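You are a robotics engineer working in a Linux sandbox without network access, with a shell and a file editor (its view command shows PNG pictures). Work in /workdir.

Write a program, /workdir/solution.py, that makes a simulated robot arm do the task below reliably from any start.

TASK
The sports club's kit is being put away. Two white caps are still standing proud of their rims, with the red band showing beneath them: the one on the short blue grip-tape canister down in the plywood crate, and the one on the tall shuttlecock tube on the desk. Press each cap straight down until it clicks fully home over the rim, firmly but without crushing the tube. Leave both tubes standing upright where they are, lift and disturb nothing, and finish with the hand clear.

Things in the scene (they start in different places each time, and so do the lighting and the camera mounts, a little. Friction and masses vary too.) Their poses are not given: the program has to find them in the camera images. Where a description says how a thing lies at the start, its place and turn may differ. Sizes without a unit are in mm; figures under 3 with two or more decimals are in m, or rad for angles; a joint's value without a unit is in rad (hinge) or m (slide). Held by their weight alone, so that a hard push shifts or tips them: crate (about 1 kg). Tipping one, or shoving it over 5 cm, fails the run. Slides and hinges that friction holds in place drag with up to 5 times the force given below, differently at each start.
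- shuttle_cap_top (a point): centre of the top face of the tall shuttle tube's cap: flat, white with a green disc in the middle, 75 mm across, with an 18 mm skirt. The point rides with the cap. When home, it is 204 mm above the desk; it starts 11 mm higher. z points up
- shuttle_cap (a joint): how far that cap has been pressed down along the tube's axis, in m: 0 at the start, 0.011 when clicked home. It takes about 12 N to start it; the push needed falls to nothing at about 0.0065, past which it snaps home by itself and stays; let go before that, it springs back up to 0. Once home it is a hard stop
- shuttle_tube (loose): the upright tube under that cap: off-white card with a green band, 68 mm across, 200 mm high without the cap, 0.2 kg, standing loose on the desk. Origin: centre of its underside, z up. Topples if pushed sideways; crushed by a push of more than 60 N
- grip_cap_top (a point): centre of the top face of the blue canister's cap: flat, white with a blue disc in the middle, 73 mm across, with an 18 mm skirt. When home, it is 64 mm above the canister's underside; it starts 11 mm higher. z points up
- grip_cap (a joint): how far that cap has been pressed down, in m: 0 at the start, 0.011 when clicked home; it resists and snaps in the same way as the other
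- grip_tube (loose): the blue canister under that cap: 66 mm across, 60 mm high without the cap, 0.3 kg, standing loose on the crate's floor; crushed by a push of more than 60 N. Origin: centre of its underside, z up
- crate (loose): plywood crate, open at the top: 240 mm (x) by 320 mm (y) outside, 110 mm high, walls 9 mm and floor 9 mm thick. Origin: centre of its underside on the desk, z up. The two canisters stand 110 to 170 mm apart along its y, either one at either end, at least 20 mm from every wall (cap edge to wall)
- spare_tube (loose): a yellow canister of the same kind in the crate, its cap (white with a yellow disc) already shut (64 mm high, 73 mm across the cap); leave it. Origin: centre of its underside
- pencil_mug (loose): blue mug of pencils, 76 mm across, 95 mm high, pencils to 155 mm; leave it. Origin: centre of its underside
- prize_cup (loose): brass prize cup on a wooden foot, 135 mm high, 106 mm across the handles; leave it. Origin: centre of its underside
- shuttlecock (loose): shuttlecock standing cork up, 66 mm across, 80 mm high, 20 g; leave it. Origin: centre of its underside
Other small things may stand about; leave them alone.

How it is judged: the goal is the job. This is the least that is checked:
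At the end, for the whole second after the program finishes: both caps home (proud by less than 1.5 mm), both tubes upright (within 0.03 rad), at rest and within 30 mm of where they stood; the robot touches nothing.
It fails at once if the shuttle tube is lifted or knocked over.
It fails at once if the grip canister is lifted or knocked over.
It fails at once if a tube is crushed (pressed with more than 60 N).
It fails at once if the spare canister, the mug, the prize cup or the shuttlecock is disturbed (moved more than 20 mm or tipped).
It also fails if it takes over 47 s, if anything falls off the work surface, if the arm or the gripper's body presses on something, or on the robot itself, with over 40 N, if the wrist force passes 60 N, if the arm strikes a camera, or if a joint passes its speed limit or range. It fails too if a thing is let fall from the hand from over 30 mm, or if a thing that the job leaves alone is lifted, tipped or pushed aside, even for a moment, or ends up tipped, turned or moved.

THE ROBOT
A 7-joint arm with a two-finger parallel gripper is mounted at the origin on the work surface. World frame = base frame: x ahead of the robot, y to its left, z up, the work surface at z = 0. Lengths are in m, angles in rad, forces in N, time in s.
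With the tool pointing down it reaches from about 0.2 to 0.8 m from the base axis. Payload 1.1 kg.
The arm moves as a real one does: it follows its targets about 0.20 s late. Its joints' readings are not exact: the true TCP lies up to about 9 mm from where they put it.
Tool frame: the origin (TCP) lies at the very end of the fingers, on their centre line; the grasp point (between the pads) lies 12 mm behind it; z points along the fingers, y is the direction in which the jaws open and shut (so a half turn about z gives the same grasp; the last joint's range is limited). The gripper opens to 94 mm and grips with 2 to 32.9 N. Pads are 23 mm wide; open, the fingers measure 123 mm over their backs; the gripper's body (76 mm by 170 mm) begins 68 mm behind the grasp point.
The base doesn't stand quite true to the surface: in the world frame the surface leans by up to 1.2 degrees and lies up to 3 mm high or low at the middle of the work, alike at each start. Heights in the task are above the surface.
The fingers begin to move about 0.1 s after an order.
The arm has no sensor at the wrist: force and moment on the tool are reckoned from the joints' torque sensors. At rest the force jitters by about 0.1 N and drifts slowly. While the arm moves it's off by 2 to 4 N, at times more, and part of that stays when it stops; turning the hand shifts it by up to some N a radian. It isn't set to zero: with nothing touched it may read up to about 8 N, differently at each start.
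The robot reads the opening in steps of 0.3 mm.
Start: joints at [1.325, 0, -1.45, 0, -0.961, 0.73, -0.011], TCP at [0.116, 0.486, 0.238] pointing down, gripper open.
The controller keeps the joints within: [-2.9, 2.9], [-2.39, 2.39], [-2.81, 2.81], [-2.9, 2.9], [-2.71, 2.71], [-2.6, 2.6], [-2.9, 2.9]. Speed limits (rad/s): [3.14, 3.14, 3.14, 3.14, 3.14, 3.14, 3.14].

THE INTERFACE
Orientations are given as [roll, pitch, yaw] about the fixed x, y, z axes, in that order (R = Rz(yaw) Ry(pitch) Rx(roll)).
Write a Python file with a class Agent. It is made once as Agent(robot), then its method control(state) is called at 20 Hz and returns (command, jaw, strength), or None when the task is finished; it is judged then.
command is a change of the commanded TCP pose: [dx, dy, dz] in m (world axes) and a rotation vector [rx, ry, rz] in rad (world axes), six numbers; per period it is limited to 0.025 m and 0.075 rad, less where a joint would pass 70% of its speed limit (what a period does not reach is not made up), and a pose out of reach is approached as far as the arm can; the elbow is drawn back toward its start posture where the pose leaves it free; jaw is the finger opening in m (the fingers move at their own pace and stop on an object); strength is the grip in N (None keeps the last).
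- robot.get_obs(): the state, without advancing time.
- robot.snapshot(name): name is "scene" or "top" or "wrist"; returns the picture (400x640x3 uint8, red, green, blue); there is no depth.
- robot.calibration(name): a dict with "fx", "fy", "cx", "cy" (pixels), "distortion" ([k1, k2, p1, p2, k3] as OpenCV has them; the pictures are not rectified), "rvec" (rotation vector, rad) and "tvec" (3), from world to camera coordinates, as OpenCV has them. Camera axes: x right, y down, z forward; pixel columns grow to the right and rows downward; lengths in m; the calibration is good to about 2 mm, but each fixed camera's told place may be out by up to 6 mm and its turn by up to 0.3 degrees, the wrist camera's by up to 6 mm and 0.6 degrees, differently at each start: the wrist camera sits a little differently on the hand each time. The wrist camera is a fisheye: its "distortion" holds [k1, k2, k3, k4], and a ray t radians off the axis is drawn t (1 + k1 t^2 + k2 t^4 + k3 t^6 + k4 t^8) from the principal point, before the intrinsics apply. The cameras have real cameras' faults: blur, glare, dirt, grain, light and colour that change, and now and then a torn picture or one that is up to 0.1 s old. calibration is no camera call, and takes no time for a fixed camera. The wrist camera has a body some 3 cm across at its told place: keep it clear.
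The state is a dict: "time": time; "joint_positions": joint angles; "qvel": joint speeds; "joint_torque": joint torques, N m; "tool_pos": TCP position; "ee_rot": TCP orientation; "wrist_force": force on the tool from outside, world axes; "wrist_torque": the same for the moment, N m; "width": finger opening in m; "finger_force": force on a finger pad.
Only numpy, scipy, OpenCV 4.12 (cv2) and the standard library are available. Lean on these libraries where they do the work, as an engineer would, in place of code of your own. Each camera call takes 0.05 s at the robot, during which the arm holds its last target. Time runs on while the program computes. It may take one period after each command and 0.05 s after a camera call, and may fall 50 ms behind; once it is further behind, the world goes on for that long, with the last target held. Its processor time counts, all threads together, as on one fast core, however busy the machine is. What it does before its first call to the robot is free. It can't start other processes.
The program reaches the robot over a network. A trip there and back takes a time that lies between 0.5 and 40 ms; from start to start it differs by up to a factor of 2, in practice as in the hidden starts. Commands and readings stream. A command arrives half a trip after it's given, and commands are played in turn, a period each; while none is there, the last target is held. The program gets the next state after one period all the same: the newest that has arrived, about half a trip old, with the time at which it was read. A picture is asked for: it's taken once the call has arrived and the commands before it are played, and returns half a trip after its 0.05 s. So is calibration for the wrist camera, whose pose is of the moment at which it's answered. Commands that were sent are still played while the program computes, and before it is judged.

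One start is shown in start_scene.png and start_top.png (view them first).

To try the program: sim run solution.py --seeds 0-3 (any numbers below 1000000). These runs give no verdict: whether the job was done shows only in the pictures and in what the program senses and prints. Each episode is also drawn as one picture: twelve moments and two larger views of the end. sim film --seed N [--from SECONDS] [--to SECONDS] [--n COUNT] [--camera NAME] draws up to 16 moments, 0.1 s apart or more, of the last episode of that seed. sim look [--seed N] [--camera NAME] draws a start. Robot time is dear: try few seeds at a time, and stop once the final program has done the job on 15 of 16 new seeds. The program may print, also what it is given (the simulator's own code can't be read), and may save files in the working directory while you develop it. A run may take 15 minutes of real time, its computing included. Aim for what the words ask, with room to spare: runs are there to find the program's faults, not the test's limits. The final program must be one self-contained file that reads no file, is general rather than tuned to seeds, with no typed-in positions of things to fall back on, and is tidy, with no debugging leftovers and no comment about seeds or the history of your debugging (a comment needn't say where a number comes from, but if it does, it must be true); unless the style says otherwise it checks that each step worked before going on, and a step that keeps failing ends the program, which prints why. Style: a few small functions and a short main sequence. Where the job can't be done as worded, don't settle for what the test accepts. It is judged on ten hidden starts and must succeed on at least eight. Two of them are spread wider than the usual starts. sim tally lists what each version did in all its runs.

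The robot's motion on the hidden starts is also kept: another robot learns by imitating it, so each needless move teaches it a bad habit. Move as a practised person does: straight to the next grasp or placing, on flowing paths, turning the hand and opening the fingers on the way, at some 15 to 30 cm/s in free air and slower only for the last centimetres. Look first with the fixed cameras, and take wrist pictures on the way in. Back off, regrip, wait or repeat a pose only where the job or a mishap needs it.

View /workdir/start_scene.png

View /workdir/start_top.png

```bash
cd /workdir; ls -la; sim --help; sim run --help; sim look --help; sim film --help; nproc; python3 -c "import cv2,scipy,numpy;print(cv2.__version__,scipy.__version__,numpy.__version__)"
```

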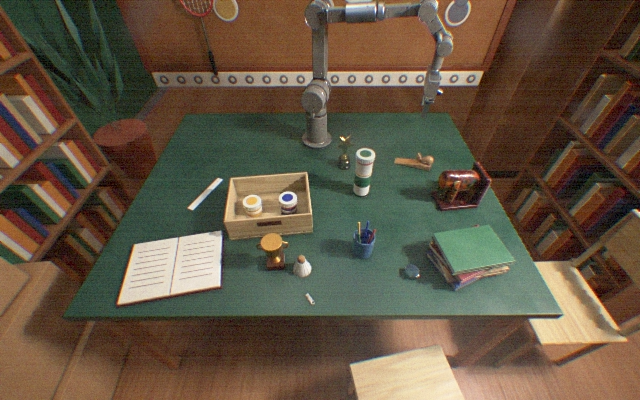

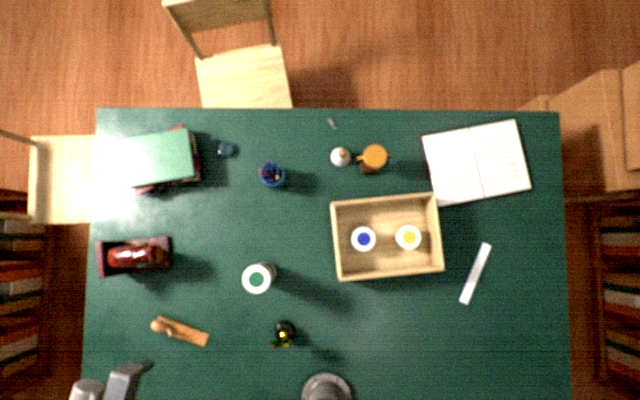

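```text
total 900
drwxr-xr-x  3 agent agent   4096 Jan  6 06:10 .
drwxr-xr-x 23 root  root    4096 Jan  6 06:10 ..
drwxr-xr-x  2 agent agent   4096 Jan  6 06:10 pics
-rw-r--r--  1 agent agent 486226 Jan  1  1970 start_scene.png
-rw-r--r--  1 agent agent 419826 Jan  1  1970 start_top.png
usage: sim [-h] {run,look,film,tally} ...

positional arguments:
  {run,look,film,tally}

options:
  -h, --help            show this help message and exit
usage: sim run [-h] [--seeds SEEDS] [--film] program

positional arguments:
  program

options:
  -h, --help     show this help message and exit
  --seeds SEEDS
  --film
usage: sim look [-h] [--seed SEED] [--camera CAMERA]

options:
  -h, --help       show this help message and exit
  --seed SEED
  --camera CAMERA
usage: sim film [-h] [--seed SEED] [--from START] [--to STOP] [--n N]
                [--camera CAMERA]

options:
  -h, --help       show this help message and exit
  --seed SEED
  --from START
  --to STOP
  --n N
  --camera CAMERA
4
4.12.0 1.16.1 2.3.5
```

```bash
cd /workdir; mkdir -p dev; cat > probe.py <<'E'
import numpy as np, cv2, pickle, glob
class Agent:
    def __init__(s, robot):
        s.r=robot
    def control(s, st):
        n=len(glob.glob('dev/p*.pkl'))
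        d={'st':st}
        for c in ('top','scene','wrist'):
            d[c]=[s.r.snapshot(c) for _ in range(2)]; d[c+'_cal']=s.r.calibration(c)
            if n==0: print(c,d[c+'_cal'])
        print(st)
        pickle.dump(d,open(f'dev/p{n}.pkl','wb'))
        return None
E
time sim run probe.py --seeds 0-7; ls pics dev
```

```text
seed 0: ran (1.68 s)
  peaks (forces smoothed over 0.04 s; joint_speed as a share of its limit): {'wrist_N': 0.02, 'joint_speed': 0.0}
  printed:
    top {'fx': 388.57, 'fy': 388.52, 'cx': 314.81, 'cy': 204.15, 'distortion': array([-0.04981,  0.05189, -0.00034,  0.00079, -0.01515]), 'rvec': array([ 2.1790874 , -2.15567153,  0.09868689]), 'tvec': array([0.01300616, 0.62147376, 1.23642725])}
    scene {'fx': 291.1222222222222, 'fy': 291.1222222222222, 'cx': 322.73333333333335, 'cy': 202.82222222222222, 'distortion': array([0., 0., 0., 0., 0.]), 'rvec': array([ 1.76258106,  1.80915386, -0.69204767]), 'tvec': array([-0.00386162, -0.35138094,  1.56687574])}
    wrist {'fx': 178.9, 'fy': 178.9, 'cx': 319.7133333333333, 'cy': 202.76666666666665, 'distortion': array([ 0.07199, -0.02749,  0.00268, -0.00038]), 'rvec': array([-2.85296691,  0.33520684,  0.04496731]), 'tvec': array([0.01131108, 0.4469026 , 0.52892651])}
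    {'time': 0.0, 'joint_positions': array([ 1.32548312e+00,  9.83196865e-04, -1.45151795e+00,  8.92014053e-05,
           -9.61323705e-01,  7.29578179e-01, -1.04850509e-02]), 'qvel': array([-0.00099899, -0.00040414, -0.00093736,  0.00033635,  0.00067835,
            0.00173599,  0.0004391 ]), 'joint_torque': array([  0.76182326, -18.31065092,  17.03322528,  -0.07149397,
             0.32244284,   1.10305985,   0.24665042]), 'tool_pos': array([0.11617862, 0.48585888, 0.2376747 ]), 'ee_rot': array([ 3.14148510e+00, -1.80934748e-03, -1.80561378e+00]), 'wrist_force': array([ 2.38933889,  2.99601776, -4.9165009 ]), 'wrist_torque': array([ 0.6245817 , -0.20125493,  0.17850386]), 'finger_force': 0.0, 'width': 0.094136}
seed 1: ran (1.72 s)
  peaks (forces smoothed over 0.04 s; joint_speed as a share of its limit): {'wrist_N': 0.02, 'joint_speed': 0.0}
  printed:
    top {'fx': 388.57, 'fy': 388.52, 'cx': 314.81, 'cy': 204.15, 'distortion': array([-0.04981,  0.05189, -0.00034,  0.00079, -0.01515]), 'rvec': array([ 2.194276  , -2.1616371 ,  0.13056391]), 'tvec': array([-8.90487595e-04,  6.23027178e-01,  1.21707510e+00])}
    scene {'fx': 291.1222222222222, 'fy': 291.1222222222222, 'cx': 322.73333333333335, 'cy': 202.82222222222222, 'distortion': array([0., 0., 0., 0., 0.]), 'rvec': array([ 1.78842375,  1.84450776, -0.6885732 ]), 'tvec': array([ 0.00950881, -0.39500278,  1.5436375 ])}
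    wrist {'fx': 178.9, 'fy': 178.9, 'cx': 319.7133333333333, 'cy': 202.76666666666665, 'distortion': array([ 0.07199, -0.02749,  0.00268, -0.00038]), 'rvec': array([-2.85296715,  0.33520699,  0.04496733]), 'tvec': array([0.01131033, 0.44690056, 0.52893469])}
    {'time': 0.0, 'joint_positions': array([ 1.32549264e+00,  9.91924729e-04, -1.45153123e+00,  7.97217606e-05,
           -9.61321015e-01,  7.29603369e-01, -1.05038749e-02]), 'qvel': array([-8.40246688e-04, -9.81990761e-07,  1.13377055e-03,  1.27547298e-03,
            8.14614528e-04,  9.11983409e-04,  7.50109909e-04]), 'joint_torque': array([  0.44017427, -15.92877445,  17.14492611,  -0.08741719,
             2.34018124,  -0.44896267,   0.22991306]), 'tool_pos': array([0.11617495, 0.48584829, 0.23766399]), 'ee_rot': array([ 3.14149401e+00, -1.85395124e-03, -1.80558657e+00]), 'wrist_force': array([ 0.00514123, -3.99432523, -1.29849424]), 'wrist_torque': array([-0.00382163, -0.06786546,  0.17253306]), 'finger_force': 0.0, 'width': 0.094136}
seed 2: ran (1.73 s)
  peaks (forces smoothed over 0.04 s; joint_speed as a share of its limit): {'wrist_N': 0.02, 'joint_speed': 0.0}
  printed:
    top {'fx': 388.57, 'fy': 388.52, 'cx': 314.81, 'cy': 204.15, 'distortion': array([-0.04981,  0.05189, -0.00034,  0.00079, -0.01515]), 'rvec': array([ 2.15631613, -2.15404903,  0.06182789]), 'tvec': array([0.04761254, 0.61229425, 1.22139599])}
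    scene {'fx': 291.1222222222222, 'fy': 291.1222222222222, 'cx': 322.73333333333335, 'cy': 202.82222222222222, 'distortion': array([0., 0., 0., 0., 0.]), 'rvec': array([ 1.74994609,  1.83627858, -0.68343576]), 'tvec': array([-0.01177083, -0.3536027 ,  1.54053855])}
    wrist {'fx': 178.9, 'fy': 178.9, 'cx': 319.7133333333333, 'cy': 202.76666666666665, 'distortion': array([ 0.07199, -0.02749,  0.00268, -0.00038]), 'rvec': array([-2.85296695,  0.33520688,  0.04496736]), 'tvec': array([0.01131182, 0.44688911, 0.52894046])}
    {'time': 0.0, 'joint_positions': array([ 1.32550546e+00,  9.92250703e-04, -1.45152511e+00,  8.83133089e-05,
           -9.61331376e-01,  7.29611010e-01, -1.04975280e-02]), 'qvel': array([ 0.00076329,  0.00043215,  0.00061225, -0.00045506,  0.0006806 ,
            0.00035808,  0.00041454]), 'joint_torque': array([  0.05865721, -18.12724437,  18.11998416,  -0.11464005,
             1.86522146,  -0.07265341,   0.03574927]), 'tool_pos': array([0.11616438, 0.4858465 , 0.237666  ]), 'ee_rot': array([ 3.14148536e+00, -1.86606418e-03, -1.80557906e+00]), 'wrist_force': array([-0.19291611, -0.58633798, -4.5220962 ]), 'wrist_torque': array([-0.09032969, -0.32743374,  0.0432678 ]), 'finger_force': 0.0, 'width': 0.094136}
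seed 3: ran (1.73 s)
  peaks (forces smoothed over 0.04 s; joint_speed as a share of its limit): {'wrist_N': 0.02, 'joint_speed': 0.0}
  printed:
    top {'fx': 388.57, 'fy': 388.52, 'cx': 314.81, 'cy': 204.15, 'distortion': array([-0.04981,  0.05189, -0.00034,  0.00079, -0.01515]), 'rvec': array([ 2.20218542, -2.17001992,  0.05032087]), 'tvec': array([0.00529546, 0.59769864, 1.27536431])}
    scene {'fx': 291.1222222222222, 'fy': 291.1222222222222, 'cx': 322.73333333333335, 'cy': 202.82222222222222, 'distortion': array([0., 0., 0., 0., 0.]), 'rvec': array([ 1.74120144,  1.84308504, -0.71754744]), 'tvec': array([ 0.02563589, -0.34546389,  1.55699678])}
    wrist {'fx': 178.9, 'fy': 178.9, 'cx': 319.7133333333333, 'cy': 202.76666666666665, 'distortion': array([ 0.07199, -0.02749,  0.00268, -0.00038]), 'rvec': array([-2.85296754,  0.33520696,  0.04496723]), 'tvec': array([0.0113115 , 0.44689823, 0.5289306 ])}
    {'time': 0.0, 'joint_positions': array([ 1.32549622e+00,  9.90537119e-04, -1.45153462e+00,  8.72310255e-05,
           -9.61308197e-01,  7.29598351e-01, -1.04945250e-02]), 'qvel': array([ 0.00019664,  0.0006464 , -0.00025254, -0.00020231,  0.00015467,
           -0.00057254,  0.00027298]), 'joint_torque': array([  0.91711072, -15.28139139,  14.76542378,  -0.05170307,
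             0.96200973,   0.20255844,   0.12734564]), 'tool_pos': array([0.11617162, 0.48585463, 0.23766399]), 'ee_rot': array([ 3.14148674e+00, -1.83803827e-03, -1.80559144e+00]), 'wrist_force': array([1.76016303, 0.74869639, 1.64057078]), 'wrist_torque': array([-0.01681207, -0.08861904,  0.0439654 ]), 'finger_force': 0.0, 'width': 0.094136}
seed 4: ran (1.72 s)
  peaks (forces smoothed over 0.04 s; joint_speed as a share of its limit): {'wrist_N': 0.02, 'joint_speed': 0.0}
  printed:
    {'time': 0.0, 'joint_positions': array([ 1.32549488e+00,  9.92325677e-04, -1.45152779e+00,  9.48673535e-05,
           -9.61319028e-01,  7.29597702e-01, -1.05151916e-02]), 'qvel': array([-0.00022729, -0.00043662, -0.00053668,  0.00059237,  0.00057102,
           -0.00012948,  0.00027016]), 'joint_torque': array([ -2.56403643, -16.6485988 ,  17.16634211,  -2.2174876 ,
             2.34863868,  -0.6113301 ,   0.2783408 ]), 'tool_pos': array([0.11616891, 0.48585354, 0.23766558]), 'ee_rot': array([ 3.14147906e+00, -1.84310364e-03, -1.80557119e+00]), 'wrist_force': array([-5.2377544 , -1.12559027, -1.18915348]), 'wrist_torque': array([-0.22007992,  0.76127901,  0.32052658]), 'finger_force': 0.0, 'width': 0.094136}
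seed 5: ran (1.72 s)
  peaks (forces smoothed over 0.04 s; joint_speed as a share of its limit): {'wrist_N': 0.02, 'joint_speed': 0.0}
  printed:
    {'time': 0.0, 'joint_positions': array([ 1.32549694e+00,  9.82227463e-04, -1.45153027e+00,  7.27077929e-05,
           -9.61317219e-01,  7.29585736e-01, -1.05180761e-02]), 'qvel': array([-0.00044588, -0.00091683,  0.0002918 ,  0.00031943,  0.00063317,
           -0.00128117, -0.00035923]), 'joint_torque': array([  1.20301505, -17.0456655 ,  17.87403826,  -0.1539538 ,
             3.15081713,  -1.48225712,  -0.53689414]), 'tool_pos': array([0.11617731, 0.4858551 , 0.23766965]), 'ee_rot': array([ 3.14150129e+00, -1.82193864e-03, -1.80556891e+00]), 'wrist_force': array([ 0.02154495, -3.28230447, -0.88189582]), 'wrist_torque': array([-1.0721825 ,  0.16473374, -0.62127102]), 'finger_force': 0.0, 'width': 0.094136}
seed 6: ran (1.69 s)
  peaks (forces smoothed over 0.04 s; joint_speed as a share of its limit): {'wrist_N': 0.02, 'joint_speed': 0.0}
  printed:
    {'time': 0.0, 'joint_positions': array([ 1.32548226e+00,  9.80663237e-04, -1.45153061e+00,  8.31453415e-05,
           -9.61334541e-01,  7.29609366e-01, -1.05015984e-02]), 'qvel': array([ 0.00015814, -0.0005216 , -0.00038473,  0.00067267,  0.00037562,
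           -0.0001958 ,  0.00037297]), 'joint_torque': array([ -0.38422707, -15.71349319,  14.29280605,  -1.14753971,
            -0.30016083,   1.21730598,  -0.34996898]), 'tool_pos': array([0.11617705, 0.48584093, 0.23766881]), 'ee_rot': array([ 3.14149053e+00, -1.86156125e-03, -1.80559881e+00]), 'wrist_force': array([-0.90480225,  4.49357923,  0.36824355]), 'wrist_torque': array([ 0.72228083,  0.17638712, -0.36160804]), 'finger_force': 0.0, 'width': 0.094136}
seed 7: ran (1.67 s)
  peaks (forces smoothed over 0.04 s; joint_speed as a share of its limit): {'wrist_N': 0.02, 'joint_speed': 0.0}
  printed:
    {'time': 0.0, 'joint_positions': array([ 1.32548575e+00,  9.92650491e-04, -1.45153264e+00,  6.90505188e-05,
           -9.61318951e-01,  7.29588820e-01, -1.05020990e-02]), 'qvel': array([ 0.00013572,  0.00014074,  0.00085255, -0.00028579,  0.0005547 ,
            0.00051267, -0.00013636]), 'joint_torque': array([  1.16676961, -15.82000887,  16.40862488,   0.26511782,
             2.21457419,  -0.72609221,   0.03575507]), 'tool_pos': array([0.11618353, 0.48585096, 0.23766314]), 'ee_rot': array([ 3.14150476e+00, -1.83958992e-03, -1.80559651e+00]), 'wrist_force': array([ 1.04429234, -3.06092833,  0.14906708]), 'wrist_torque': array([-0.36806061, -0.11897446, -0.01665201]), 'finger_force': 0.0, 'width': 0.094136}
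8 run
dev:
p0.pkl
p1.pkl

pics:

real	0m24.456s
user	0m0.047s
sys	0m0.019s
```

```bash
cd /workdir; rm dev/*; sed -i "s|n=len(glob.glob('dev/p\*.pkl'))|n=int(abs(st['joint_torque'][1])*1e4)|; s|print(st)|print(n)|" probe.py; sim run probe.py --seeds 0-11 | grep -v peaks | tr '\n' ' '; ls pics dev
cat > mont.py <<'E'
import pickle,glob,cv2,numpy as np
D=[pickle.load(open(f,'rb')) for f in sorted(glob.glob('dev/p*.pkl'))]
for c in ('top','scene','wrist'):
    ims=[d[c][0][:,:,::-1] for d in D]
    cv2.imwrite(f'dev/m_{c}.png',np.vstack([np.hstack(ims[i:i+3]) for i in range(0,12,3)]))
E
python3 mont.py
```

View /workdir/dev/m_top.png

View /workdir/dev/m_scene.png

View /workdir/dev/m_wrist.png

```text
seed 0: ran (1.68 s)   printed:     183106 seed 1: ran (1.72 s)   printed:     159287 seed 2: ran (1.73 s)   printed:     181272 seed 3: ran (1.73 s)   printed:     152813 seed 4: ran (1.72 s)   printed:     166485 seed 5: ran (1.72 s)   printed:     170456 seed 6: ran (1.69 s)   printed:     157134 seed 7: ran (1.67 s)   printed:     158200 seed 8: ran (1.72 s)   printed:     140606 seed 9: ran (1.69 s)   printed:     165102 seed 10: ran (1.67 s)   printed:     153436 seed 11: ran (1.72 s)   printed:     173501 12 run dev:
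p140606.pkl
p152813.pkl
p153436.pkl
p157134.pkl
p158200.pkl
p159287.pkl
p165102.pkl
p166485.pkl
p170456.pkl
p173501.pkl
p181272.pkl
p183106.pkl

pics:
```

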